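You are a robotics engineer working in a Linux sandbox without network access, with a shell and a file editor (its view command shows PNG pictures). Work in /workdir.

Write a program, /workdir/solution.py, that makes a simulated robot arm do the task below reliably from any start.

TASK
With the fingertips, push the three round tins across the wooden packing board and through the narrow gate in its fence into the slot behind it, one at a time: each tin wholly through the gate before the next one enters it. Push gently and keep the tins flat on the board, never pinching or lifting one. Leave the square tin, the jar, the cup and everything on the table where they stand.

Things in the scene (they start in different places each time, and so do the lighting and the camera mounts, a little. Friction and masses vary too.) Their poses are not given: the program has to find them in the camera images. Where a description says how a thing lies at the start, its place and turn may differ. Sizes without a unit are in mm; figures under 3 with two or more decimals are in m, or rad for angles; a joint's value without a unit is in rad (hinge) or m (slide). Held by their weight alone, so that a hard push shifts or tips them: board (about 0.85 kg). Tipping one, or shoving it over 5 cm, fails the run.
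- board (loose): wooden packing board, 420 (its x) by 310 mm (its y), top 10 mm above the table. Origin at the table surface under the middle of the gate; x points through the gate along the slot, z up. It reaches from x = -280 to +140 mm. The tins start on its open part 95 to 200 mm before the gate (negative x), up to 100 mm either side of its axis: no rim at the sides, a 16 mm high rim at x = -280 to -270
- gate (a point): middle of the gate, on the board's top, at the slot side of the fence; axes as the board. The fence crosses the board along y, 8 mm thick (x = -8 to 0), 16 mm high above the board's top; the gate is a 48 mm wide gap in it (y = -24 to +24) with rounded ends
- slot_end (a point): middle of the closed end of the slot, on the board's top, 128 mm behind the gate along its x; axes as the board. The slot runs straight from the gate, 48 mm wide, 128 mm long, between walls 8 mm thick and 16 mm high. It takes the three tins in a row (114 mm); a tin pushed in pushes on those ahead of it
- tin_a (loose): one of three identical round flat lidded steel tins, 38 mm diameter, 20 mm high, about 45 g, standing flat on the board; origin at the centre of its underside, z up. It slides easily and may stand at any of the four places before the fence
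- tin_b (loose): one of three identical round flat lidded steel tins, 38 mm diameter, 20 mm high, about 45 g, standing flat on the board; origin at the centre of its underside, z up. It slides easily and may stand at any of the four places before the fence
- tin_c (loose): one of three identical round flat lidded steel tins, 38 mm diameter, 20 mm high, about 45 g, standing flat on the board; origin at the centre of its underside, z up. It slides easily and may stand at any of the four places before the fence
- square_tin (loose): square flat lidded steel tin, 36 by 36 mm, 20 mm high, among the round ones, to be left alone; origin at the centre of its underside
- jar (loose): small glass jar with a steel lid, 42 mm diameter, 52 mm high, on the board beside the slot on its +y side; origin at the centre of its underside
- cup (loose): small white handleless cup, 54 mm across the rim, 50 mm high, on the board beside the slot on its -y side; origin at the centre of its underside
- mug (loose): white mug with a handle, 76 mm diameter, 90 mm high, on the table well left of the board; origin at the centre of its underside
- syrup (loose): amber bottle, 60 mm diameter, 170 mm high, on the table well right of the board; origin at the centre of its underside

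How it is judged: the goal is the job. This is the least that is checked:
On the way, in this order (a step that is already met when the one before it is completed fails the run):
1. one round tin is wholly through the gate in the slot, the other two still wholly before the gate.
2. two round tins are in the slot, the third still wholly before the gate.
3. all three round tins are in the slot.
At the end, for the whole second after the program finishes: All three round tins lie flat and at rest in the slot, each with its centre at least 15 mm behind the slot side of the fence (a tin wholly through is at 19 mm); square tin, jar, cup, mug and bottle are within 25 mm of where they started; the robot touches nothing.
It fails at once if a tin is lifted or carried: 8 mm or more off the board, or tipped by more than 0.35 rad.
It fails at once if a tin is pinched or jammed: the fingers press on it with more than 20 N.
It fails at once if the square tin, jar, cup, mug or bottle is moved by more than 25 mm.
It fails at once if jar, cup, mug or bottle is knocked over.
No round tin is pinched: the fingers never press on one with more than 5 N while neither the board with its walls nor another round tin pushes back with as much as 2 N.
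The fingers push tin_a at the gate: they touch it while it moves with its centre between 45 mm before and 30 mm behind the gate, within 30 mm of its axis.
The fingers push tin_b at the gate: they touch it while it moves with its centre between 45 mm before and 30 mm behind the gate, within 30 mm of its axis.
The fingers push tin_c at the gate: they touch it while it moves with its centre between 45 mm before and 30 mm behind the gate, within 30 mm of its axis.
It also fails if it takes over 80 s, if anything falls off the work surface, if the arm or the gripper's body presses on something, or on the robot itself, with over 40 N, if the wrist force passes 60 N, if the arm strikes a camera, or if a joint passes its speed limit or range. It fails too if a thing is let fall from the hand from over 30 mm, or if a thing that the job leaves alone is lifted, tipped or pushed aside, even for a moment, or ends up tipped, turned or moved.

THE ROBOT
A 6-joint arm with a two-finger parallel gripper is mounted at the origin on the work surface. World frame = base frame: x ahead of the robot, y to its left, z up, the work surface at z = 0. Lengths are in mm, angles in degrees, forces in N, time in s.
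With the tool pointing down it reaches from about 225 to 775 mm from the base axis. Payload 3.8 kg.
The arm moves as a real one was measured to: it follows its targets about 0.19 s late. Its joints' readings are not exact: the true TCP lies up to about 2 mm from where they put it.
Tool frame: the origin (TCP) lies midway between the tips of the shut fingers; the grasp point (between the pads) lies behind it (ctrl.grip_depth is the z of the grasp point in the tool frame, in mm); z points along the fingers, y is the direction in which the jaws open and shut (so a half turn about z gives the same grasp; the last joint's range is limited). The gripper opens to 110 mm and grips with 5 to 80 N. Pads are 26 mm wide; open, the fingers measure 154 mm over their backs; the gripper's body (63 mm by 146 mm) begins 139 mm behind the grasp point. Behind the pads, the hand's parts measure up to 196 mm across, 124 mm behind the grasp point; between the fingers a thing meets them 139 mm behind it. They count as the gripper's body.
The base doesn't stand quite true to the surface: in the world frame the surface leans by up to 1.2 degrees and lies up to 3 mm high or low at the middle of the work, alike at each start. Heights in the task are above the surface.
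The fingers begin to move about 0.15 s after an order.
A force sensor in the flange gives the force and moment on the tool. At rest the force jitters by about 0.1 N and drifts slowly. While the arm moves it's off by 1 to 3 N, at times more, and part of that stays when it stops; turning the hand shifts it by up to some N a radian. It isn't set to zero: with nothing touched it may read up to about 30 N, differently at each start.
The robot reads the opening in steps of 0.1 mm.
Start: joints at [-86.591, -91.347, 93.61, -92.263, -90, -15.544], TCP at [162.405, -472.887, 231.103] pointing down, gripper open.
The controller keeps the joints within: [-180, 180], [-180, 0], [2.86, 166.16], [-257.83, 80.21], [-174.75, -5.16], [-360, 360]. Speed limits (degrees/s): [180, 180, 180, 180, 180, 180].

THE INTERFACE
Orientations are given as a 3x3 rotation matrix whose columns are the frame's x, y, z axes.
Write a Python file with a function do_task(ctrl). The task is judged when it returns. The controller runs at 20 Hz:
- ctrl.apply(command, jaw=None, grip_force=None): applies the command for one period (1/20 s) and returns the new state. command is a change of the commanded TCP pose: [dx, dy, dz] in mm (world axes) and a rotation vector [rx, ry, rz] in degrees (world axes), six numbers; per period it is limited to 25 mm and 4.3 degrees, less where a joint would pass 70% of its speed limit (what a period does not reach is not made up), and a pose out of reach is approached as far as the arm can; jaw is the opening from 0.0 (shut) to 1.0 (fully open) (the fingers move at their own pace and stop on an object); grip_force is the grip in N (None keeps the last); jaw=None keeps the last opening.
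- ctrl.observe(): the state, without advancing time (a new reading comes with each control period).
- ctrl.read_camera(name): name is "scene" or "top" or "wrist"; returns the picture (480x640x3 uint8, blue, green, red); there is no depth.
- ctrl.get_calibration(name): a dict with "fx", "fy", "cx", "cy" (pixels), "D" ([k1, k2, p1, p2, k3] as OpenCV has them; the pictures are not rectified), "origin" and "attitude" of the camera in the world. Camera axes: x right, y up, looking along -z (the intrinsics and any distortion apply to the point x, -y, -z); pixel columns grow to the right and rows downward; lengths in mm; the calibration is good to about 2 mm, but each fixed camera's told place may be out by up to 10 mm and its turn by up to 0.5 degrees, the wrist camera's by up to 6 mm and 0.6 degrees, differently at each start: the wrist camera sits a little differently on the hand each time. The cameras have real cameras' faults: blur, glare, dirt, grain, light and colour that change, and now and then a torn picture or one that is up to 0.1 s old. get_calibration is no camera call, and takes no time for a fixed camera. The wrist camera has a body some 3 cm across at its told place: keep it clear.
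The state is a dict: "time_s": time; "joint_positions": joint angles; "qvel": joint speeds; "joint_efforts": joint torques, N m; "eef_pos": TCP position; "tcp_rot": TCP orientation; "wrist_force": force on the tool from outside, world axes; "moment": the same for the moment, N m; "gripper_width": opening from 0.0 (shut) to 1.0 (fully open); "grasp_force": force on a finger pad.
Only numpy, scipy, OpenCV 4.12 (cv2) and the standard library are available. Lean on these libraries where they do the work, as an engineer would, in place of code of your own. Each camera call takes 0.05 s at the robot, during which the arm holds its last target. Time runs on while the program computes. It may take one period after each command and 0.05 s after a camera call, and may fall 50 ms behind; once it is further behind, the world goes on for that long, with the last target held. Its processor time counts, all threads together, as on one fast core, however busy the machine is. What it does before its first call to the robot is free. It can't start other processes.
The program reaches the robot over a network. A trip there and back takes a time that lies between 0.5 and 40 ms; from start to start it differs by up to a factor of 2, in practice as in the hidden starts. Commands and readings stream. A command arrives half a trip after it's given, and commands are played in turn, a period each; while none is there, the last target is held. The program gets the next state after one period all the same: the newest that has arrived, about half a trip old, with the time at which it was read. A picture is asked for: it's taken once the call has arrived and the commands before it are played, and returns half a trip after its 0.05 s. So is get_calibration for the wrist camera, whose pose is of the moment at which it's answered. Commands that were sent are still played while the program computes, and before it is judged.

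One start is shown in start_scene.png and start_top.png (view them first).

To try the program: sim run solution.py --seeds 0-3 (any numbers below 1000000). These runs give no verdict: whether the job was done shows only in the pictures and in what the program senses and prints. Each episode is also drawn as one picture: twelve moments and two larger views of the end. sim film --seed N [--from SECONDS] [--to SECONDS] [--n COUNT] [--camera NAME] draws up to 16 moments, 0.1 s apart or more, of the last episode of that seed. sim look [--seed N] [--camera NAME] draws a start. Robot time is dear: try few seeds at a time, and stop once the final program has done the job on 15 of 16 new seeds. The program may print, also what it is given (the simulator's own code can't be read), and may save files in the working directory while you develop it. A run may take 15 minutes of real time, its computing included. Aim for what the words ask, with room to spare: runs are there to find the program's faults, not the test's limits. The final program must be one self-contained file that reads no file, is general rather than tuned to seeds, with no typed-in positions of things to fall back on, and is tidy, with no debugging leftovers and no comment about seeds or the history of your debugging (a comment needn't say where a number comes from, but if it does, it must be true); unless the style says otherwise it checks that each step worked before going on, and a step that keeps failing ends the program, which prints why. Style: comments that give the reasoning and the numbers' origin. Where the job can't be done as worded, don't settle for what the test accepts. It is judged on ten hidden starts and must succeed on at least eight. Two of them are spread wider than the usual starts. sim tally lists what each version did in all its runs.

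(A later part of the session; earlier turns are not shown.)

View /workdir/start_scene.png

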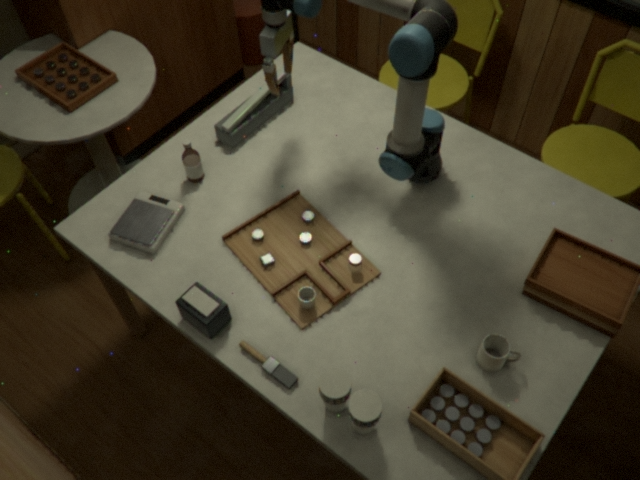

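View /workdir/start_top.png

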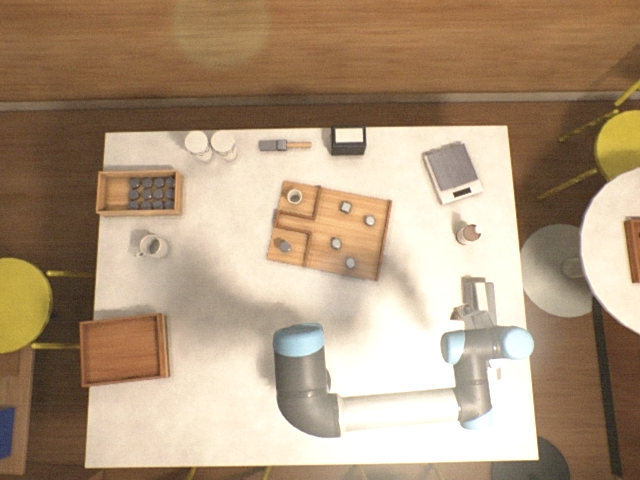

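```bash
cd /workdir; cat > solution.py <<'E'
"""Push three round tins through the gate of a packing board, one at a time.

1. A fixed camera finds the board roughly; wrist pictures from three headings then
   fix the board's pose and the wrist camera's true mounting together.
2. A light touch on the board gives its height, which pictures cannot separate
   from the height of the camera on the hand.
3. The fingertips, held a little apart, make a notch behind a tin. Two contacts keep
   it centred without gripping it, so it follows the hand along a planned curve.
4. Just before the gate the tin is measured against the gate in one picture, pushed
   through, and the tins in the slot are counted.

Lengths are in mm, angles in radians. The board frame has the task's board axes, with
its origin at the gate on the board's top. A heading is the direction in which the
hand pushes: the tool's -x, the side on which the wrist camera can watch the tin.
"""
from collections import deque, namedtuple
from math import comb

import cv2
import numpy as np
from scipy.optimize import differential_evolution, least_squares
from scipy.spatial.transform import Rotation

# Sizes from the task description.
PERIOD = 0.05
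TIME_LIMIT = 80.0
JAW_TRAVEL = 110.0
BOARD_X, BOARD_HALF_Y, BOARD_TOP = (-280.0, 140.0), 155.0, 10.0
BOARD_MIDDLE = np.array([np.mean(BOARD_X), 0.0, 0.0])
RIM_X, FENCE_X, WALL_HEIGHT = -270.0, -8.0, 16.0
GATE_HALF, SLOT_LENGTH, WALL = 24.0, 128.0, 8.0
TIN_RADIUS, TIN_HEIGHT = 19.0, 20.0
SQUARE_RADIUS = 18.0 * np.sqrt(2)       # circle round the 36 mm square
FINGER_HALF_X = 13.0                    # half the pad width

# Fingertips 22 mm apart meet a 38 mm tin 35 degrees either side of its rear: a deep
# enough notch to steer with, far from a grip, and narrower than the gate.
GAP = 22.0
NOTCH = 26.0                            # TCP to tin centre: 15.5 of chord + 10.5 of tip
FINGERS_HALF_Y = GAP / 2 + 9.0          # over the tapered fingers at lid height
RUN_UP = 7.0                            # free space behind a tin for coming down
PUSH_HEIGHT = 6.0                       # tips clear of the board, low on the tin
HOVER_HEIGHT = 45.0                     # tips 25 mm over the lids
STAGE_X = -40.0                         # tin lined up here, 13 mm short of the fence
# The last tin is through at x = 19 and the row meets the slot's end at 33: aim between.
GOAL_X = 26.0
MAX_FAILURES = 3

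Tin = namedtuple("Tin", "xy is_round")
Picture = namedtuple("Picture", "warm red tool")


class StepFailed(Exception):
    """A step did not have the effect it should have had."""


# ------------------------------------------------------------------ geometry

class Pose(namedtuple("Pose", "R t")):
    """A frame's axes (columns of R) and origin in its parent frame."""

    def outward(self, points):
        return np.asarray(points) @ self.R.T + self.t

    def inward(self, points):
        return (np.asarray(points) - self.t) @ self.R

    def carry(self, child):
        return Pose(self.R @ child.R, self.outward(child.t))

    def nudged(self, change):
        """Shifted by change[:3] and turned by change[3:], both in its own axes."""
        return self.carry(Pose(Rotation.from_rotvec(change[3:]).as_matrix(), change[:3]))

    @property
    def yaw(self):
        return np.arctan2(self.R[1, 0], self.R[0, 0])


def turn(angle):
    return Rotation.from_rotvec([0.0, 0.0, angle]).as_matrix()


def wrap(angle):
    return (angle + np.pi) % (2 * np.pi) - np.pi


def direction(angle):
    return np.stack([np.cos(angle), np.sin(angle)], axis=-1)


def plane_grid(xs, ys, z):
    x, y = np.meshgrid(xs, ys)
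    return np.stack([x, y, np.full(x.shape, z)], axis=-1)


def camera_pose(calibration):
    """The told camera pose in OpenCV's axes (y down, looking along +z)."""
    return Pose(np.asarray(calibration["attitude"]) * [1, -1, -1],
                np.asarray(calibration["origin"], float))


def project(lens, points):
    """Pixels of camera-frame points. cv2.projectPoints would also build a Jacobian,
    which is too slow for whole grids."""
    x, y = points[..., 0] / points[..., 2], points[..., 1] / points[..., 2]
    k1, k2, p1, p2, k3 = lens["D"]
    r2 = np.minimum(x * x + y * y, 1.5)     # the polynomial folds back far off the picture
    radial = 1 + r2 * (k1 + r2 * (k2 + r2 * k3))
    u = x * radial + 2 * p1 * x * y + p2 * (r2 + 2 * x * x)
    v = y * radial + 2 * p2 * x * y + p1 * (r2 + 2 * y * y)
    return np.stack([lens["fx"] * u + lens["cx"], lens["fy"] * v + lens["cy"]], axis=-1)


def sample(image, pixels):
    """Values at a 2-D array of pixels; NaN off the picture."""
    return cv2.remap(image, pixels.astype(np.float32), None, cv2.INTER_LINEAR,
                     borderMode=cv2.BORDER_CONSTANT, borderValue=np.nan)


# -------------------------------------------------------------------- vision

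def colour_maps(frames):
    """Two log colour ratios, which hardly change with brightness or shadow.
    warm: high on wood, low on steel and on the table.
    red: high on the walls' darker wood; the green/blue term cancels the board's grain.
    Medians remove a torn frame and hot pixels."""
    image = np.sort(frames, axis=0)[len(frames) // 2]
    image = cv2.GaussianBlur(cv2.medianBlur(image, 3).astype(np.float32), (0, 0), 0.7)
    blue, green, red = cv2.split(np.log(image + 4))
    return red - blue, (red - green) - 0.7 * (green - blue)


# Walls as rectangles (x0, x1, y0, y1): fence halves, slot sides, slot end, rim.
WALLS = [(FENCE_X, 0, GATE_HALF, BOARD_HALF_Y), (FENCE_X, 0, -BOARD_HALF_Y, -GATE_HALF),
         (0, SLOT_LENGTH, GATE_HALF, GATE_HALF + WALL),
         (0, SLOT_LENGTH, -GATE_HALF - WALL, -GATE_HALF),
         (SLOT_LENGTH, SLOT_LENGTH + WALL, -GATE_HALF - WALL, GATE_HALF + WALL),
         (BOARD_X[0], RIM_X, -BOARD_HALF_Y, BOARD_HALF_Y)]
OUTLINE = [(*BOARD_X, -BOARD_HALF_Y, BOARD_HALF_Y)]


def high_pass(image, sigma):
    """The image less its local mean; zero where it is unknown (NaN)."""
    known = np.isfinite(image).astype(np.float32)
    image = np.nan_to_num(image)
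    mean = cv2.GaussianBlur(image, (0, 0), sigma) / (cv2.GaussianBlur(known, (0, 0), sigma) + 1e-6)
    return (image - mean) * known


def search_board(maps, lens, camera, middle, span, yaws, step, blur):
    """Correlate the board's outline and walls with a picture laid onto the table, for
    board middles within span (x, y) of middle. Returns (score, pose); 2 is a perfect score."""
    half = int(290 / step)                  # the template holds the board at any yaw
    xs, ys = (c + step * np.arange(-half - int(s / step), half + int(s / step) + 1)
              for c, s in zip(middle, span))
    pixels = project(lens, camera.inward(plane_grid(xs, ys, BOARD_TOP + WALL_HEIGHT / 2)))
    x, y = np.meshgrid(*(c + step * np.arange(-half, half + 1) for c in BOARD_MIDDLE[:2]))
    layers = []
    for image, shapes in zip(maps, (OUTLINE, WALLS)):
        drawn = np.any([(x >= x0) & (x <= x1) & (y >= y0) & (y <= y1)
                        for x0, x1, y0, y1 in shapes], axis=0).astype(np.float32)
        layers.append((high_pass(sample(image, pixels), blur / step), high_pass(drawn, blur / step)))
    best = (-np.inf, None)
    for yaw in yaws:
        spin = cv2.getRotationMatrix2D((half, half), -np.degrees(yaw), 1.0)
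        scores = sum(cv2.matchTemplate(seen, cv2.warpAffine(drawn, spin, drawn.shape),
                                       cv2.TM_CCORR_NORMED) for seen, drawn in layers)
        _, score, _, (col, row) = cv2.minMaxLoc(scores)
        if score > best[0]:
            found = np.array([xs[col + half], ys[row + half], BOARD_TOP])
            best = (score, Pose(turn(yaw), found - turn(yaw) @ BOARD_MIDDLE))
    return best


def model_edges():
    """Points 6 mm apart along the board's straight edges, away from corners:
    positions, outward normals, heights, and whether wall meets board there (else
    wood meets table)."""
    lines = [((BOARD_X[0], -145), (BOARD_X[0], 145), (-1, 0), WALL_HEIGHT, False),
             ((RIM_X, -145), (RIM_X, 145), (1, 0), WALL_HEIGHT, True)]
    for s in (1, -1):
        side, inner, outer = s * BOARD_HALF_Y, s * GATE_HALF, s * (GATE_HALF + WALL)
        lines += [((-255, side), (-25, side), (0, s), 0, False),
                  ((20, side), (130, side), (0, s), 0, False),
                  ((BOARD_X[1], s * 45), (BOARD_X[1], s * 145), (1, 0), 0, False),
                  ((FENCE_X, s * 34), (FENCE_X, s * 145), (-1, 0), WALL_HEIGHT, True),
                  ((0, s * 44), (0, s * 145), (1, 0), WALL_HEIGHT, True),
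                  ((4, inner), (116, inner), (0, -s), WALL_HEIGHT, True),
                  ((12, outer), (124, outer), (0, s), WALL_HEIGHT, True)]
    rows = [(*point, 0, *normal, 0, height, on_board)
            for a, b, normal, height, on_board in lines
            for point in np.linspace(a, b, int(np.hypot(*np.subtract(a, b)) / 6) + 1)]
    rows = np.array(rows, float)
    return rows[:, :3], rows[:, 3:6], rows[:, 6], rows[:, 7] > 0


EDGES = model_edges()


class Eye:
    """The wrist camera, with the current estimates of its mounting and of the board."""

    def __init__(self, lens, tool):
        self.lens = lens
        told = camera_pose(lens)
        self.told_mount = Pose(tool.R.T @ told.R, tool.inward(told.t))
        self.mount_error = np.zeros(6)
        self.board = None
        # The hand hides a fixed part of the picture: a generous hull round the fingers
        # and, further up, their carriers.
        corners = [(sx * FINGER_HALF_X, sy * (GAP / 2 + thickness), z)
                   for thickness, z in ((4, 0), (24, -60), (60, -125))
                   for sx in (1, -1) for sy in (1, -1)]
        hull = cv2.convexHull(project(lens, self.told_mount.inward(corners)).astype(np.int32))
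        hidden = cv2.fillConvexPoly(np.zeros((480, 640), np.uint8), hull, 1)
        hidden[440:] = 1                    # the gripper's body
        self.hand_mask = np.where(cv2.dilate(hidden, np.ones((21, 21))), np.nan, 0).astype(np.float32)

    def camera(self, picture):
        return picture.tool.carry(self.told_mount.nudged(self.mount_error))

    def pixels(self, picture, points):
        return project(self.lens, self.camera(picture).inward(self.board.outward(points)))

    def acquire(self, picture, guess):
        """Find the board within 75 mm and 9 degrees of a guess, either way round."""
        yaws = guess.yaw + np.radians(np.add.outer([0, 180], np.arange(-9, 10, 1.5))).ravel()
        maps = picture.warm + self.hand_mask, picture.red + self.hand_mask
        score, self.board = search_board(maps, self.lens, self.camera(picture),
                                         guess.outward(BOARD_MIDDLE), (75, 75), yaws, 3.0, 12.0)
        return score

    def match_edges(self, picture, reach):
        """For each visible model edge point, the strongest colour step within reach
        pixels across it: (model points, pixels found, unit normals in the picture)."""
        points, normals, heights, on_board = EDGES
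        eye = self.board.inward(self.camera(picture).t)
        # A wall's outline is its foot where the camera sees its face, else its top.
        face_hidden = np.sum((eye - points) * normals, axis=1) < 0
        points = points + np.outer(heights * face_hidden, [0, 0, 1])
        centre = self.pixels(picture, points)
        along = self.pixels(picture, points + np.cross(normals, [0, 0, 1])) - centre
        along /= np.linalg.norm(along, axis=1, keepdims=True)
        across = along[:, ::-1] * [1, -1]
        outward = self.pixels(picture, points + normals) - centre
        across *= np.sign(np.sum(across * outward, axis=1, keepdims=True))
        offsets = np.arange(-reach - 1, reach + 1.1, 0.5)
        rays = centre[:, None] + offsets[:, None] * across[:, None]
        red, warm = (np.mean([sample(image, rays + k * along[:, None]) for k in (-2, 0, 2)], axis=0)
                     for image in (picture.red + self.hand_mask, picture.warm + self.hand_mask))
        profile = np.where(on_board[:, None], red, warm)
        seen = np.isfinite(profile).all(axis=1)
        fall = np.nan_to_num(profile[:, :-4] - profile[:, 4:])      # over 2 pixels
        peak = fall.argmax(axis=1)
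        good = (seen & (peak > 0) & (peak < fall.shape[1] - 1)
                & (fall.max(axis=1) > np.where(on_board, 0.02, 0.06)))
        found = centre + offsets[2 + peak, None] * across
        return points[good], found[good], across[good], int(seen.sum())

    def fit(self, pictures, reaches, calibrate, touch=None):
        """Fit the board's pose to its edges in the pictures. With calibrate, its height
        and lean and the camera's mounting are fitted too: mounting errors turn with the
        hand and the board does not, so different headings tell them apart. touch is a
        world point known to be on the board. Returns the share of the visible edge
        points that end up within 1.5 pixels of the model."""
        free = np.arange(12) if calibrate else np.array([0, 1, 5])
        # About half the stated bounds of the mounting error (6 mm, 0.6 degrees).
        spread = np.repeat([3.0, np.radians(0.3)], 3)
        scale = np.tile(spread, 2)[free]
        for reach in reaches:
            matches = [self.match_edges(picture, reach) for picture in pictures]
            count = sum(len(match[0]) for match in matches)
            if count < 40:
                return 0.0

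            def unpack(values):
                change = np.zeros(12)
                change[free] = values * scale
                return self.board.nudged(change[:6]), self.mount_error + change[6:]

            def residuals(values):
                board, mount_error = unpack(values)
                mount = self.told_mount.nudged(mount_error)
                misses = [np.sum((project(self.lens, picture.tool.carry(mount).inward(
                    board.outward(points))) - found) * across, axis=1)
                    for picture, (points, found, across, _) in zip(pictures, matches)]
                # The priors are repeated, not scaled, so that the robust loss keeps them.
                misses.append(np.tile(mount_error / spread / 2, 8))
                if touch is not None:
                    misses.append(np.full(100, board.inward(touch)[2] / 2))
                return np.concatenate(misses)

            result = least_squares(residuals, np.zeros(len(free)), loss="cauchy",
                                   f_scale=reach / 4, max_nfev=12, ftol=1e-4)
            self.board, self.mount_error = unpack(result.x)
        return np.sum(np.abs(result.fun[:count]) < 1.5) / sum(match[3] for match in matches)

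    def find_tins(self, picture, x_range, y_range, mask_hand=True):
        """Lids whose centres lie in a rectangle of the board, as steel-grey patches on wood."""
        pad = 32
        xs, ys = (np.arange(low - pad, high + pad + 1) for low, high in (x_range, y_range))
        warm = picture.warm + self.hand_mask if mask_hand else picture.warm
        flat = sample(warm, self.pixels(picture, plane_grid(xs, ys, TIN_HEIGHT)))
        known = np.isfinite(flat)
        if not known.any():
            return []
        radius = np.hypot(*np.mgrid[-28:29, -28:29])
        disc, ring = radius <= 16, (radius >= 22) & (radius <= 28)
        kernel = (ring / ring.sum() - disc / disc.sum()).astype(np.float32)
        contrast = cv2.filter2D(np.where(known, flat, np.median(flat[known])), -1, kernel)
        # A lid gives a contrast of about 0.5; grain and dirt stay well under 0.15.
        peaks = (contrast == cv2.dilate(contrast, np.ones((31, 31)))) & (contrast > 0.15)
        tins = []
        for row, col in np.argwhere(peaks[pad:-pad, pad:-pad]) + pad:
            lid = measure_lid(flat, np.array([col, row], float))
            if lid is not None:
                tins.append(Tin(lid.xy + [xs[0], ys[0]], lid.is_round))
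        return tins


def measure_lid(flat, centre):
    """Trace a lid's edge along rays in a 1 mm/pixel map; None unless it is tin-sized.
    The first harmonic of the radius moves the centre. The fourth is 0 for a circle and
    about 2.8 mm for a sharp 36 mm square, so 1.2 mm parts them."""
    angles, radii = np.linspace(0, 2 * np.pi, 48, endpoint=False), np.arange(8, 30, 0.25)
    basis = np.column_stack([np.ones(48), direction(angles), direction(4 * angles)])
    for _ in range(2):
        rays = sample(flat, centre + radii[:, None] * direction(angles)[:, None])
        whole = np.isfinite(rays[:, radii < 26]).all(axis=1)
        if whole.sum() < 36:
            return None
        steel = np.median(rays[whole][:, radii < 13])
        wood = np.nanmedian(rays[whole][:, radii > 25])
        outside = rays > (steel + wood) / 2
        edge = radii[outside.argmax(axis=1)]
        usable = whole & outside.any(axis=1) & (edge > 12)
        if usable.sum() < 28:
            return None
        fit = least_squares(lambda c: basis[usable] @ c - edge[usable], [TIN_RADIUS, 0, 0, 0, 0],
                            jac=lambda c: basis[usable].copy(), loss="cauchy", f_scale=0.7, max_nfev=10)
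        centre = centre + fit.x[1:3]
    if not 16 < fit.x[0] < 23 or np.median(np.abs(fit.fun)) > 1.2:
        return None
    return Tin(centre, np.hypot(*fit.x[3:]) < 1.2)


# ------------------------------------------------------------------ planning

BEZIER = np.array([[comb(4, k) * t ** k * (1 - t) ** (4 - k) for k in range(5)]
                   for t in np.linspace(0, 1, 49)])
MIN_CLEARANCE = 3.0                     # twice the usual error of a tin's measured place


def curves(start, shapes):
    """Quartic Bezier curves from start to the staging point, arriving along the gate's
    axis. A shape is (first heading, first handle, middle x, middle y, last handle).
    Returns the tin's places and the headings, one row per shape."""
    heading, first, middle_x, middle_y, last = shapes
    stage = np.array([STAGE_X, 0.0])
    controls = np.stack(np.broadcast_arrays(
        start, start + first[:, None] * direction(heading), np.column_stack([middle_x, middle_y]),
        stage - last[:, None] * [1, 0], stage), axis=1)
    places = BEZIER @ controls
    tangents = np.gradient(places, axis=1)
    headings = np.arctan2(tangents[..., 1], tangents[..., 0])
    headings[:, 0], headings[:, -1] = heading, 0.0
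    return places, np.unwrap(headings[:, ::-1], axis=1)[:, ::-1]


def clearances(places, headings, obstacles):
    """Least free space round tin and fingers at each point of the paths, and how far
    the fingers' wider upper part reaches out over the board's sides."""
    ahead = direction(headings)
    hand = places - NOTCH * ahead
    hand[:, 0] -= RUN_UP * ahead[:, 0]
    cos, sin = np.abs(ahead[..., 0]), np.abs(ahead[..., 1])
    extent_x = FINGER_HALF_X * cos + FINGERS_HALF_Y * sin
    moving = [FENCE_X - TIN_RADIUS - places[..., 0], places[..., 0] - TIN_RADIUS - RIM_X,
              BOARD_HALF_Y - TIN_RADIUS / 2 - np.abs(places[..., 1])]
    gaps = [FENCE_X - hand[..., 0] - extent_x, hand[..., 0] - extent_x - RIM_X]
    for other in obstacles:
        radius = TIN_RADIUS if other.is_round else SQUARE_RADIUS
        moving.append(np.linalg.norm(places - other.xy, axis=-1) - TIN_RADIUS - radius)
        d = other.xy - hand
        forward = np.abs(np.sum(d * ahead, axis=-1)) - FINGER_HALF_X
        sideways = np.abs(d[..., 1] * ahead[..., 0] - d[..., 0] * ahead[..., 1]) - FINGERS_HALF_Y
        gaps.append(np.hypot(np.maximum(forward, 0), np.maximum(sideways, 0))
                    + np.minimum(np.maximum(forward, sideways), 0) - radius)
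    # A tin that starts close to something may leave it: it just must not get closer.
    gaps += [gap + np.maximum(MIN_CLEARANCE + 1 - gap[:, :1], 0) for gap in moving]
    overhang = np.abs(hand[..., 1]) + FINGER_HALF_X * sin + (GAP / 2 + 22) * cos - BOARD_HALF_Y
    return np.min(gaps, axis=0), np.maximum(overhang, 0)


def plan_push(tin, obstacles):
    """The best path for a tin to the staging point: (cost, places, headings), or None."""
    if tin.xy[0] > STAGE_X - 10 and abs(tin.xy[1]) < 6:     # already lined up: goes first
        return 0.0, tin.xy[None], np.zeros(1)

    def cost(shapes):
        """In mm of path. A tin pushed round a bend tighter than about 40 mm tends to roll
        out of the notch, so such turning is dear; so is less than 14 mm of room, and
        reaching out beside the board, where other things stand."""
        places, headings = curves(tin.xy, shapes)
        steps = np.linalg.norm(np.diff(places, axis=1), axis=-1)
        turns = np.abs(np.diff(headings, axis=1))
        room, overhang = clearances(places, headings, obstacles)
        tight = np.maximum(14 - room, 0)
        return (np.sum(steps + 20 * turns + 150 * np.maximum(turns - steps / 40, 0), axis=1)
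                + 3000 * np.maximum(turns.max(axis=1) - 0.25, 0)
                + 3 * tight.max(axis=1) ** 2 + 5 * tight.mean(axis=1) + 4 * overhang.max(axis=1))

    bounds = [(-np.pi, np.pi), (4, 120), (-260, -25), (-180, 180), (3, 100)]
    best = differential_evolution(cost, bounds, popsize=14, maxiter=45, tol=0.01, seed=0,
                                  vectorized=True, updating="deferred", polish=False)
    places, headings = curves(tin.xy, best.x[:, None])
    if clearances(places, headings, obstacles)[0].min() < MIN_CLEARANCE:
        return None
    return best.fun, places[0], headings[0]


# -------------------------------------------------------------------- motion

class Arm:
    """Moves the downward-pointing hand; a target is (x, y, z, heading) in the world."""

    def __init__(self, ctrl):
        self.ctrl = ctrl
        self.state = ctrl.observe()
        self.rotation = self.tool.R
        self.target = np.append(self.tool.t, wrap(self.tool.yaw + np.pi))
        self.forces = deque([self.force], maxlen=15)

    @property
    def tool(self):
        return Pose(np.array(self.state["tcp_rot"]), np.array(self.state["eef_pos"]))

    @property
    def force(self):
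        return np.array(self.state["wrist_force"])

    def step(self, target):
        rotation = turn(target[3]) * [-1, 1, -1]
        spin = Rotation.from_matrix(rotation @ self.rotation.T).as_rotvec(degrees=True)
        self.state = self.ctrl.apply(np.append(target[:3] - self.target[:3], spin),
                                     jaw=GAP / JAW_TRAVEL)
        self.target, self.rotation = np.array(target, float), rotation
        self.forces.append(self.force)

    def follow(self, targets, speed, force_limit=None, watch=None):
        """Pass through the targets with a soft start and stop. watch is called twice a
        second. The force is compared with its value 0.7 s before, since the sensor's
        zero wanders as the hand turns."""
        path = np.vstack([self.target, targets])
        change = np.diff(path, axis=0)
        # 70 degrees/s stays inside the controller's 86, so no command is cut short.
        times = np.maximum(np.linalg.norm(change[:, :3], axis=1) / speed,
                           np.abs(change[:, 3]) / np.radians(70))
        times = np.append(0, np.cumsum(times + 1e-6))
        ramp = np.arange(1, 6) / 5
        count = max(int(np.ceil(times[-1] / PERIOD)) - 3, 1)
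        progress = np.cumsum(np.convolve(np.ones(count), np.ones(5)))
        for index, moment in enumerate(progress / progress[-1] * times[-1]):
            self.step(np.array([np.interp(moment, times, column) for column in path.T]))
            if force_limit is not None:
                self.guard(force_limit)
            if watch is not None and index % 10 == 9:
                watch()

    def guard(self, limit):
        change = self.forces[-1] - self.forces[0]
        size = np.linalg.norm(change)
        if size > limit:
            # The target runs ahead of the arm: draw it back to just clear of the contact.
            self.step(np.append(self.tool.t + 2 * change / size, self.target[3]))
            raise StepFailed(f"the fingers met a resistance of {size:.1f} N")

    def settle(self, tolerance=0.3):
        """Wait until the arm, which runs about 0.2 s late, has reached its target."""
        for _ in range(30):
            self.step(self.target)
            off_heading = abs(wrap(self.tool.yaw + np.pi - self.target[3]))
            if np.linalg.norm(self.tool.t - self.target[:3]) + 150 * off_heading < tolerance:
                return
        raise StepFailed("the arm did not reach its target")

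    def picture(self, frames=3):
        images = [self.ctrl.read_camera("wrist") for _ in range(frames)]
        return Picture(*colour_maps(images), self.tool)

    def still_picture(self):
        self.settle()
        return self.picture()


# ------------------------------------------------------------------- the job

class Job:
    def __init__(self, ctrl):
        self.ctrl = ctrl
        self.arm = Arm(ctrl)
        self.eye = Eye(ctrl.get_calibration("wrist"), self.arm.tool)
        self.board_yaw = 0.0                # unwrapped, so that the wrist does not wind up
        self.waiting = []                   # tins before the gate, the square one included
        self.packed = 0

    def above(self, xy, height, heading):
        """The arm's target for a place, height and heading given on the board."""
        yaw = self.board_yaw + wrap(self.eye.board.yaw - self.board_yaw)
        return np.append(self.eye.board.outward([*xy, height]), yaw + heading)

    def hand(self):
        """The arm's present target on the board: (xy, height, heading)."""
        x, y, height = self.eye.board.inward(self.arm.target[:3])
        return np.array([x, y]), height, self.arm.target[3] - self.above((0, 0), 0, 0)[3]

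    def look_from(self, target):
        """Take a picture from high up, staying well inside the arm's reach."""
        radius = np.linalg.norm(target[:2])
        target[:2] *= np.clip(radius, 280, 720) / radius
        self.arm.follow([target], speed=350)
        return self.arm.still_picture()

    def find_board(self):
        """Guess the board's place with each fixed camera (glare can blind either) and
        confirm a guess from above. Returns the confirming picture."""
        guesses = []
        for name in ("top", "scene"):
            lens = self.ctrl.get_calibration(name)
            maps = colour_maps([self.ctrl.read_camera(name) for _ in range(3)])
            # The search covers the arm's reach in front of it.
            guesses.append(search_board(maps, lens, camera_pose(lens), (500, 0), (300, 450),
                                        np.radians(np.arange(0, 360, 5)), 8.0, 24.0))
        for _, guess in sorted(guesses, key=lambda entry: -entry[0]):
            # Looking across the board, its length fits the picture's width. Of the two
            # such headings take the nearer. The picture's middle is 70 mm ahead of the TCP,
            # and a height of 235 keeps the tips over the 170 mm bottle on the way.
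            heading = self.arm.target[3] + wrap(2 * (guess.yaw + np.pi / 2 - self.arm.target[3])) / 2
            xy = guess.outward(BOARD_MIDDLE)[:2] - 70 * direction(heading)
            picture = self.look_from(np.array([*xy, 235.0, heading]))
            self.eye.acquire(picture, guess)
            self.eye.fit([picture], (8,), calibrate=False)
            if self.eye.fit([picture], (8, 4), calibrate=True) > 0.45:
                self.board_yaw = heading + wrap(self.eye.board.yaw - heading)
                return picture
            self.eye.mount_error = np.zeros(6)
        raise StepFailed("the board was not found")

    def overview(self):
        """A picture along the board of its whole open part."""
        return self.look_from(self.above((-215, 0), 170, 0.0))

    def take_stock(self, pictures):
        """List the tins before the gate, from all the pictures in which each shows."""
        groups = []
        for picture in pictures:
            for tin in self.eye.find_tins(picture, (RIM_X + 15, TIN_RADIUS), (-145, 145)):
                group = next((g for g in groups if np.linalg.norm(g[0].xy - tin.xy) < 12), None)
                if group is None:
                    groups.append([tin])
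                else:
                    group.append(tin)
        self.waiting = [Tin(np.median([tin.xy for tin in group], axis=0),
                            np.mean([tin.is_round for tin in group]) > 0.5) for group in groups]
        rounds = sum(tin.is_round for tin in self.waiting)
        if rounds != 3 - self.packed or len(self.waiting) != rounds + 1:
            raise StepFailed(f"{rounds} round and {len(self.waiting) - rounds} square tins seen "
                             f"before the gate, with {self.packed} in the slot")

    def touch_board(self):
        """Touch a free spot near the gate; returns the TCP's place at contact."""
        spots = plane_grid(np.arange(-240, -39, 5), np.arange(-100, 101, 5), 0)[..., :2].reshape(-1, 2)
        room = np.min([np.linalg.norm(spots - tin.xy, axis=1) for tin in self.waiting], axis=0)
        # 60 mm from any tin's centre leaves the fingers 10 mm of room.
        spot = spots[np.argmax(10 * np.minimum(room, 60) - np.linalg.norm(spots, axis=1) / 4)]
        self.arm.follow([self.above(spot, HOVER_HEIGHT, 0.0)], speed=250)
        picture = self.arm.still_picture()
        # Camera and arm errors add up to 8 mm in height, so creep from 11 mm up.
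        self.arm.follow([self.above(spot, 11, 0.0)], speed=80)
        self.arm.settle(tolerance=1.0)
        rest = np.mean([force[2] for force in list(self.arm.forces)[-3:]])
        for _ in range(60):
            self.arm.step(self.arm.target - [0, 0, 0.4, 0])         # 8 mm/s
            if self.arm.force[2] - rest > 3.0:                      # creeping noise is about 1 N
                contact = self.arm.tool.t
                self.arm.step(np.append(contact + [0, 0, 6], self.arm.target[3]))
                self.lift()
                return contact, picture
        raise StepFailed("the fingertips did not find the board's top")

    def survey(self):
        pictures = [self.find_board()]
        # The second heading is 140 degrees from the first, on the way back past the third.
        heading = -np.sign(self.hand()[2]) * np.radians(50)
        pictures.append(self.look_from(self.above((-110, 0) - 70 * direction(heading), 170, heading)))
        pictures.append(self.overview())
        if self.eye.fit(pictures, (12, 6, 3), calibrate=True) < 0.45:
            raise StepFailed("the pictures of the board do not agree")
        self.take_stock(pictures)
        contact, close_up = self.touch_board()
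        if self.eye.fit(pictures + [close_up], (5, 3), calibrate=True, touch=contact) < 0.45:
            raise StepFailed("the touch and the pictures of the board do not agree")
        self.take_stock(pictures)

    def lift(self, back=0.0):
        """Draw the fingers back from the tin, so as not to drag it, and raise them."""
        xy, height, heading = self.hand()
        xy = xy - back * direction(heading)
        self.arm.follow([self.above(xy, height, heading),
                         self.above(xy, max(height, HOVER_HEIGHT), heading)], speed=100)

    def tin_near(self, picture, xy, tolerance):
        """The measured centre of the round tin expected at xy, or None. A tin in front of
        the fingers is nearer the camera than their tips, so the hand is not masked."""
        tins = self.eye.find_tins(picture, *((c - tolerance, c + tolerance) for c in xy), mask_hand=False)
        return next((tin.xy for tin in tins if tin.is_round), None)

    def tin_in_notch(self, picture):
        expected = self.eye.board.inward(picture.tool.outward([-NOTCH, 0, 0]))[:2]
        return self.tin_near(picture, expected, 9)

    def choose(self):
        """The round tin with the best path. Taking one away only frees the others."""
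        options = []
        for tin in self.waiting:
            if tin.is_round:
                plan = plan_push(tin, [other for other in self.waiting if other is not tin])
                if plan is not None:
                    options.append((*plan, tin))
        if not options:
            raise StepFailed("no round tin has a clear way to the gate")
        return min(options, key=lambda option: option[0])[1:]

    def get_behind(self, xy, heading):
        """Check from just above that the tin is where it was seen, and come down behind it."""
        back = (NOTCH + RUN_UP) * direction(heading)
        self.arm.follow([self.above(xy - back, HOVER_HEIGHT, heading)], speed=250)
        seen = self.tin_near(self.arm.still_picture(), xy, 6)
        if seen is None:
            raise StepFailed("the tin is not where it was seen")
        self.arm.follow([self.above(seen - back, 30, heading),
                         self.above(seen - back, PUSH_HEIGHT, heading)], speed=50, force_limit=8)
        self.arm.settle(tolerance=2.0)
        self.arm.follow([self.above(seen - NOTCH * direction(heading), PUSH_HEIGHT, heading)],
                        speed=25, force_limit=8)

    def push_to_gate(self, places, headings):
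        misses = 0

        def watch():
            nonlocal misses                 # one miss may be a torn picture
            misses = 0 if self.tin_in_notch(self.arm.picture(frames=1)) is not None else misses + 1
            if misses == 2:
                raise StepFailed("the tin slipped off the fingertips")

        self.arm.follow([self.above(xy - NOTCH * direction(heading), PUSH_HEIGHT, heading)
                         for xy, heading in zip(places, headings)],
                        speed=45, force_limit=8, watch=watch)

    def push_through(self):
        """Measure tin and gate in the same picture, where the errors of camera and arm
        cancel, then move the hand by what the tin has to move."""
        picture = self.arm.still_picture()
        if self.eye.fit([picture], (6, 3), calibrate=False) < 0.35:
            raise StepFailed("the gate is not where it was seen")
        tin = self.tin_in_notch(picture)
        if tin is None:
            raise StepFailed("the tin is not in front of the fingertips at the gate")
        offset = self.hand()[0] - tin
        self.arm.follow([self.above(offset + (x, 0), PUSH_HEIGHT, 0.0)
                         for x in (min(tin[0] + 15, GOAL_X), GOAL_X)], speed=30, force_limit=6)
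        self.arm.settle(tolerance=0.5)

    def count_slot(self):
        """The number of tins wholly through the gate, seen from over the gate."""
        picture = self.arm.still_picture()
        self.eye.fit([picture], (4,), calibrate=False)
        tins = self.eye.find_tins(picture, (0, SLOT_LENGTH), (-12, 12))
        return sum(tin.xy[0] > TIN_RADIUS + 1 for tin in tins)

    def pack_one(self):
        places, headings, tin = self.choose()
        self.get_behind(places[0], headings[0])
        self.push_to_gate(places, headings)
        self.push_through()
        self.lift(back=8)
        if self.count_slot() != self.packed + 1:
            raise StepFailed("the tin is not seen wholly through the gate")
        self.packed += 1
        self.waiting = [other for other in self.waiting if other is not tin]

    def recover(self):
        """Let go and look at everything afresh."""
        self.lift(back=3)
        self.arm.follow([self.above((-20, 0), 80, 0.0)], speed=200)
        self.eye.fit([self.arm.still_picture()], (12, 6), calibrate=False)
        self.packed = self.count_slot()
        self.take_stock([self.overview()])

    def run(self):
        self.survey()
        failures = 0
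        while self.packed < 3:
            if self.arm.state["time_s"] > TIME_LIMIT - 10:      # a tin takes about 10 s
                raise StepFailed("there is no time left for another tin")
            try:
                self.pack_one()
                print(f"{self.packed} of 3 tins in the slot at {self.arm.state['time_s']:.1f} s")
            except StepFailed as reason:
                failures += 1
                if failures == MAX_FAILURES:
                    raise
                print(f"Looking again: {reason}")
                self.recover()


def do_task(ctrl):
    job = Job(ctrl)
    try:
        job.run()
    except StepFailed as reason:
        print(f"Stopped with {job.packed} of 3 tins in the slot: {reason}")
        if job.eye.board is not None:
            job.lift(back=3)
E
sed -i '/ramp = np.arange(1, 6)/d' solution.py
cat > t3.py <<'E'
from solution import *
import pickle,glob,time
np.set_printoptions(precision=2,suppress=True,linewidth=150)
cv2.setNumThreads(1)
P=lambda s:Pose(s['tcp_rot'],s['eef_pos'])
def overlay(E,p,im,tins=()):
    o=cv2.resize(im,None,fx=1.5,fy=1.5); pts,f,a,n=E.match_edges(p,3)
    for q in E.pixels(p,pts): cv2.circle(o,tuple(np.round((q+.5)*1.5-.5).astype(int)),1,(0,255,0),-1)
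    for t in tins:
        c=np.c_[t.xy+19*direction(np.linspace(0,6.28,24)),np.full(24,20)]
        for q in E.pixels(p,c): cv2.circle(o,tuple(np.round((q+.5)*1.5-.5).astype(int)),1,(255,0,0) if t.is_round else (0,0,255),-1)
    return o
if __name__=='__main__':
  O=[]
  for f in sorted(glob.glob('d/p1*')):
    D=pickle.load(open(f,'rb')); t=time.time()
    sc,g=search_board(colour_maps([D['top']]),D['topc'],camera_pose(D['topc']),(500,0),(300,450),np.radians(np.arange(0,360,5)),8.,24.)
    print('top',sc,g.t,np.degrees(g.yaw),time.time()-t)
    E=Eye(D['wc'],P(D['s0'])); pics=[Picture(*colour_maps([v[0]]),P(v[1])) for v in D['views']]
    t=time.time();print('acq',E.acquire(pics[0],g),E.board.t,np.degrees(E.board.yaw),time.time()-t)
    def rep(n,q): print(n,round(q,2),E.board.t,np.degrees(Rotation.from_matrix(E.board.R).as_euler('ZYX')),np.degrees(E.board.R[:2,2]),E.mount_error[:3],np.degrees(E.mount_error[3:]),round(time.time()-t,2))
    E.fit(pics[:1],(8,),False); rep('1',E.fit(pics[:1],(8,4),True))
    rep('3',E.fit(pics[:3],(12,6,3),True))
    rep('all',E.fit(pics,(5,3),True))
    L=np.array(D['log']); print('touch',E.board.inward([*D['views'][5][1]['eef_pos'][:2],L[np.argmax(L[:,4]>3),1]]))
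    b=E.board
    for i,p in enumerate(pics):
        t=time.time();T=E.find_tins(p,(-255,19),(-145,145)); dt=time.time()-t
        if i in(2,6):O.append(overlay(E,p,D['views'][i][0],T))
        q=E.fit([p],(6,3),False); print(i,round(q,2),b.inward(E.board.t),[(x.xy,int(x.is_round)) for x in sorted(T,key=lambda x:x.xy[1])],round(dt,3)); E.board=b
  cv2.imwrite('m.png',np.vstack([np.hstack(O[i:i+2]) for i in (0,2,4)]))
E
python3 t3.py
```

View /workdir/m.png

```text
top 1.1193780899047852 [489.88 211.61  10.  ] 105.00000000000001 0.0857706069946289
acq 0.7730717658996582 [499.45 194.47  10.  ] 102.0 0.14234423637390137
1 0.72 [496.91 195.33  13.71] [102.38  -0.3   -1.04] [-0.95 -0.52] [ 0.  0. -0.] [-0.  0.  0.] 0.18
3 0.7 [500.36 192.72  12.76] [102.56  -0.41  -0.65] [-0.55 -0.54] [ 2.72 -2.63 -0.48] [0.03 0.07 0.06] 0.27
all 0.72 [500.09 192.75  13.2 ] [102.87  -0.48  -0.62] [-0.49 -0.6 ] [ 3.01 -1.88 -0.39] [ 0.14  0.09 -0.25] 0.35
touch [-28.69   1.71   0.07]
0 0.72 [-0.19  0.15  0.  ] [(array([-114.4 ,  -89.24]), 1), (array([-190.47,  -39.52]), 0), (array([-98.75, -18.59]), 1), (array([-243.52,  113.77]), 0)] 0.042
1 0.68 [-0.15  0.17  0.  ] [(array([-114.62,  -89.22]), 1), (array([-98.84, -18.92]), 1), (array([-83.88, 101.6 ]), 1)] 0.036
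2 0.69 [-0.11 -0.09 -0.  ] [(array([-190.33,  -39.79]), 0), (array([-98.53, -18.91]), 1), (array([ 9.98, -2.11]), 0), (array([15.9 , 48.32]), 0), (array([-83.42, 101.53]), 1)] 0.051
3 0.94 [ 3.08 -0.33  0.  ] [(array([-114.32,  -89.57]), 1), (array([-98.63, -19.04]), 1), (array([-83.5 , 101.46]), 1)] 0.04
4 0.74 [ 0.51 -0.04 -0.  ] [(array([ 16.39, -56.04]), 0), (array([21.19, -6.12]), 0), (array([-83.37, 101.37]), 1)] 0.039
5 0.77 [-0.05 -0.02 -0.  ] [] 0.021
6 0.81 [-0.08  0.03  0.  ] [] 0.02
top 0.9418706893920898 [560.16  44.94  10.  ] 80.0 0.0826728343963623
acq 1.0902740955352783 [542.75  35.21  10.  ] 77.0 0.14175152778625488
1 0.93 [544.34  37.36   9.47] [77.56  0.06 -0.82] [-0.79  0.24] [-0.  0.  0.] [-0.  0.  0.] 0.17
3 0.87 [549.05  40.31   9.23] [77.7  -0.32 -0.77] [-0.82 -0.15] [-1.59 -4.5  -0.55] [-0.06 -0.28 -0.14] 0.25
all 0.88 [547.93  40.26   9.72] [78.37 -0.57 -0.65] [-0.75 -0.43] [-1.47 -4.56 -0.55] [-0.06 -0.19 -0.78] 0.34
touch [-44.44 -11.48   2.43]
0 0.92 [-0.03 -0.   -0.  ] [(array([-114.93,  -75.45]), 1), (array([-222.4 ,  -32.36]), 1), (array([-154.8 ,   29.23]), 1)] 0.024
1 0.92 [ 0.08  0.1  -0.  ] [(array([-114.79,  -75.34]), 1), (array([-154.65,   28.89]), 1), (array([-104.61,   91.77]), 0)] 0.026
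2 0.77 [-0.04 -0.    0.  ] [(array([-222.37,  -32.22]), 1), (array([-154.46,   29.81]), 1), (array([-103.84,   91.58]), 0)] 0.024
3 1.0 [-1.18 -0.1   0.  ] [(array([-114.97,  -75.52]), 1), (array([-154.41,   28.96]), 1), (array([-103.92,   91.53]), 0)] 0.024
4 0.84 [0.51 0.01 0.  ] [] 0.018
5 0.89 [-0.05 -0.03  0.  ] [] 0.016
6 0.87 [-0.05  0.07  0.  ] [] 0.017
top 0.8525052070617676 [620. -50.  10.] 89.99999999999999 0.07125139236450195
acq 0.6879739761352539 [618.17 -35.02  10.  ] 91.49999999999999 0.1489734649658203
1 0.87 [618.86 -33.72  14.82] [91.93 -0.24 -1.08] [-1.08 -0.28] [-0. -0. -0.] [ 0.  0. -0.] 0.18
3 0.81 [619.32 -33.48  13.91] [92.04 -0.19 -0.98] [-0.97 -0.22] [-1.35 -0.85 -0.2 ] [-0.06  0.16 -0.06] 0.24
all 0.85 [618.85 -33.71  14.01] [92.38 -0.39 -0.9 ] [-0.88 -0.42] [-2.37  0.32  0.08] [ 0.1   0.33 -0.35] 0.31
touch [-56.45  -4.07  17.36]
0 0.82 [-0.1   0.22  0.  ] [(array([-102.42,  -95.01]), 0), (array([-179.29,  -32.96]), 1), (array([-74.96,   9.44]), 1)] 0.026
1 0.86 [0.22 0.25 0.  ] [(array([-102.53,  -95.25]), 0), (array([-179.27,  -32.92]), 1), (array([-74.95,   9.21]), 1), (array([-90.35, 117.39]), 1)] 0.026
2 0.77 [-0.26 -0.21  0.  ] [(array([-179.02,  -32.7 ]), 1), (array([-74.52,   9.58]), 1), (array([-89.86, 117.35]), 1)] 0.029
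3 0.91 [-1.18 -0.19  0.  ] [(array([-102.36,  -95.45]), 0), (array([-179.01,  -33.21]), 1), (array([-74.69,   9.01]), 1), (array([-89.81, 117.33]), 1)] 0.033
4 0.93 [ 0.46 -0.08 -0.  ] [(array([-100.84,  -95.82]), 0), (array([-73.36,   8.99]), 1), (array([-89.33, 118.02]), 1)] 0.027
5 0.97 [-0.03  0.    0.  ] [] 0.016
6 0.95 [-0.18  0.03 -0.  ] [] 0.019
```

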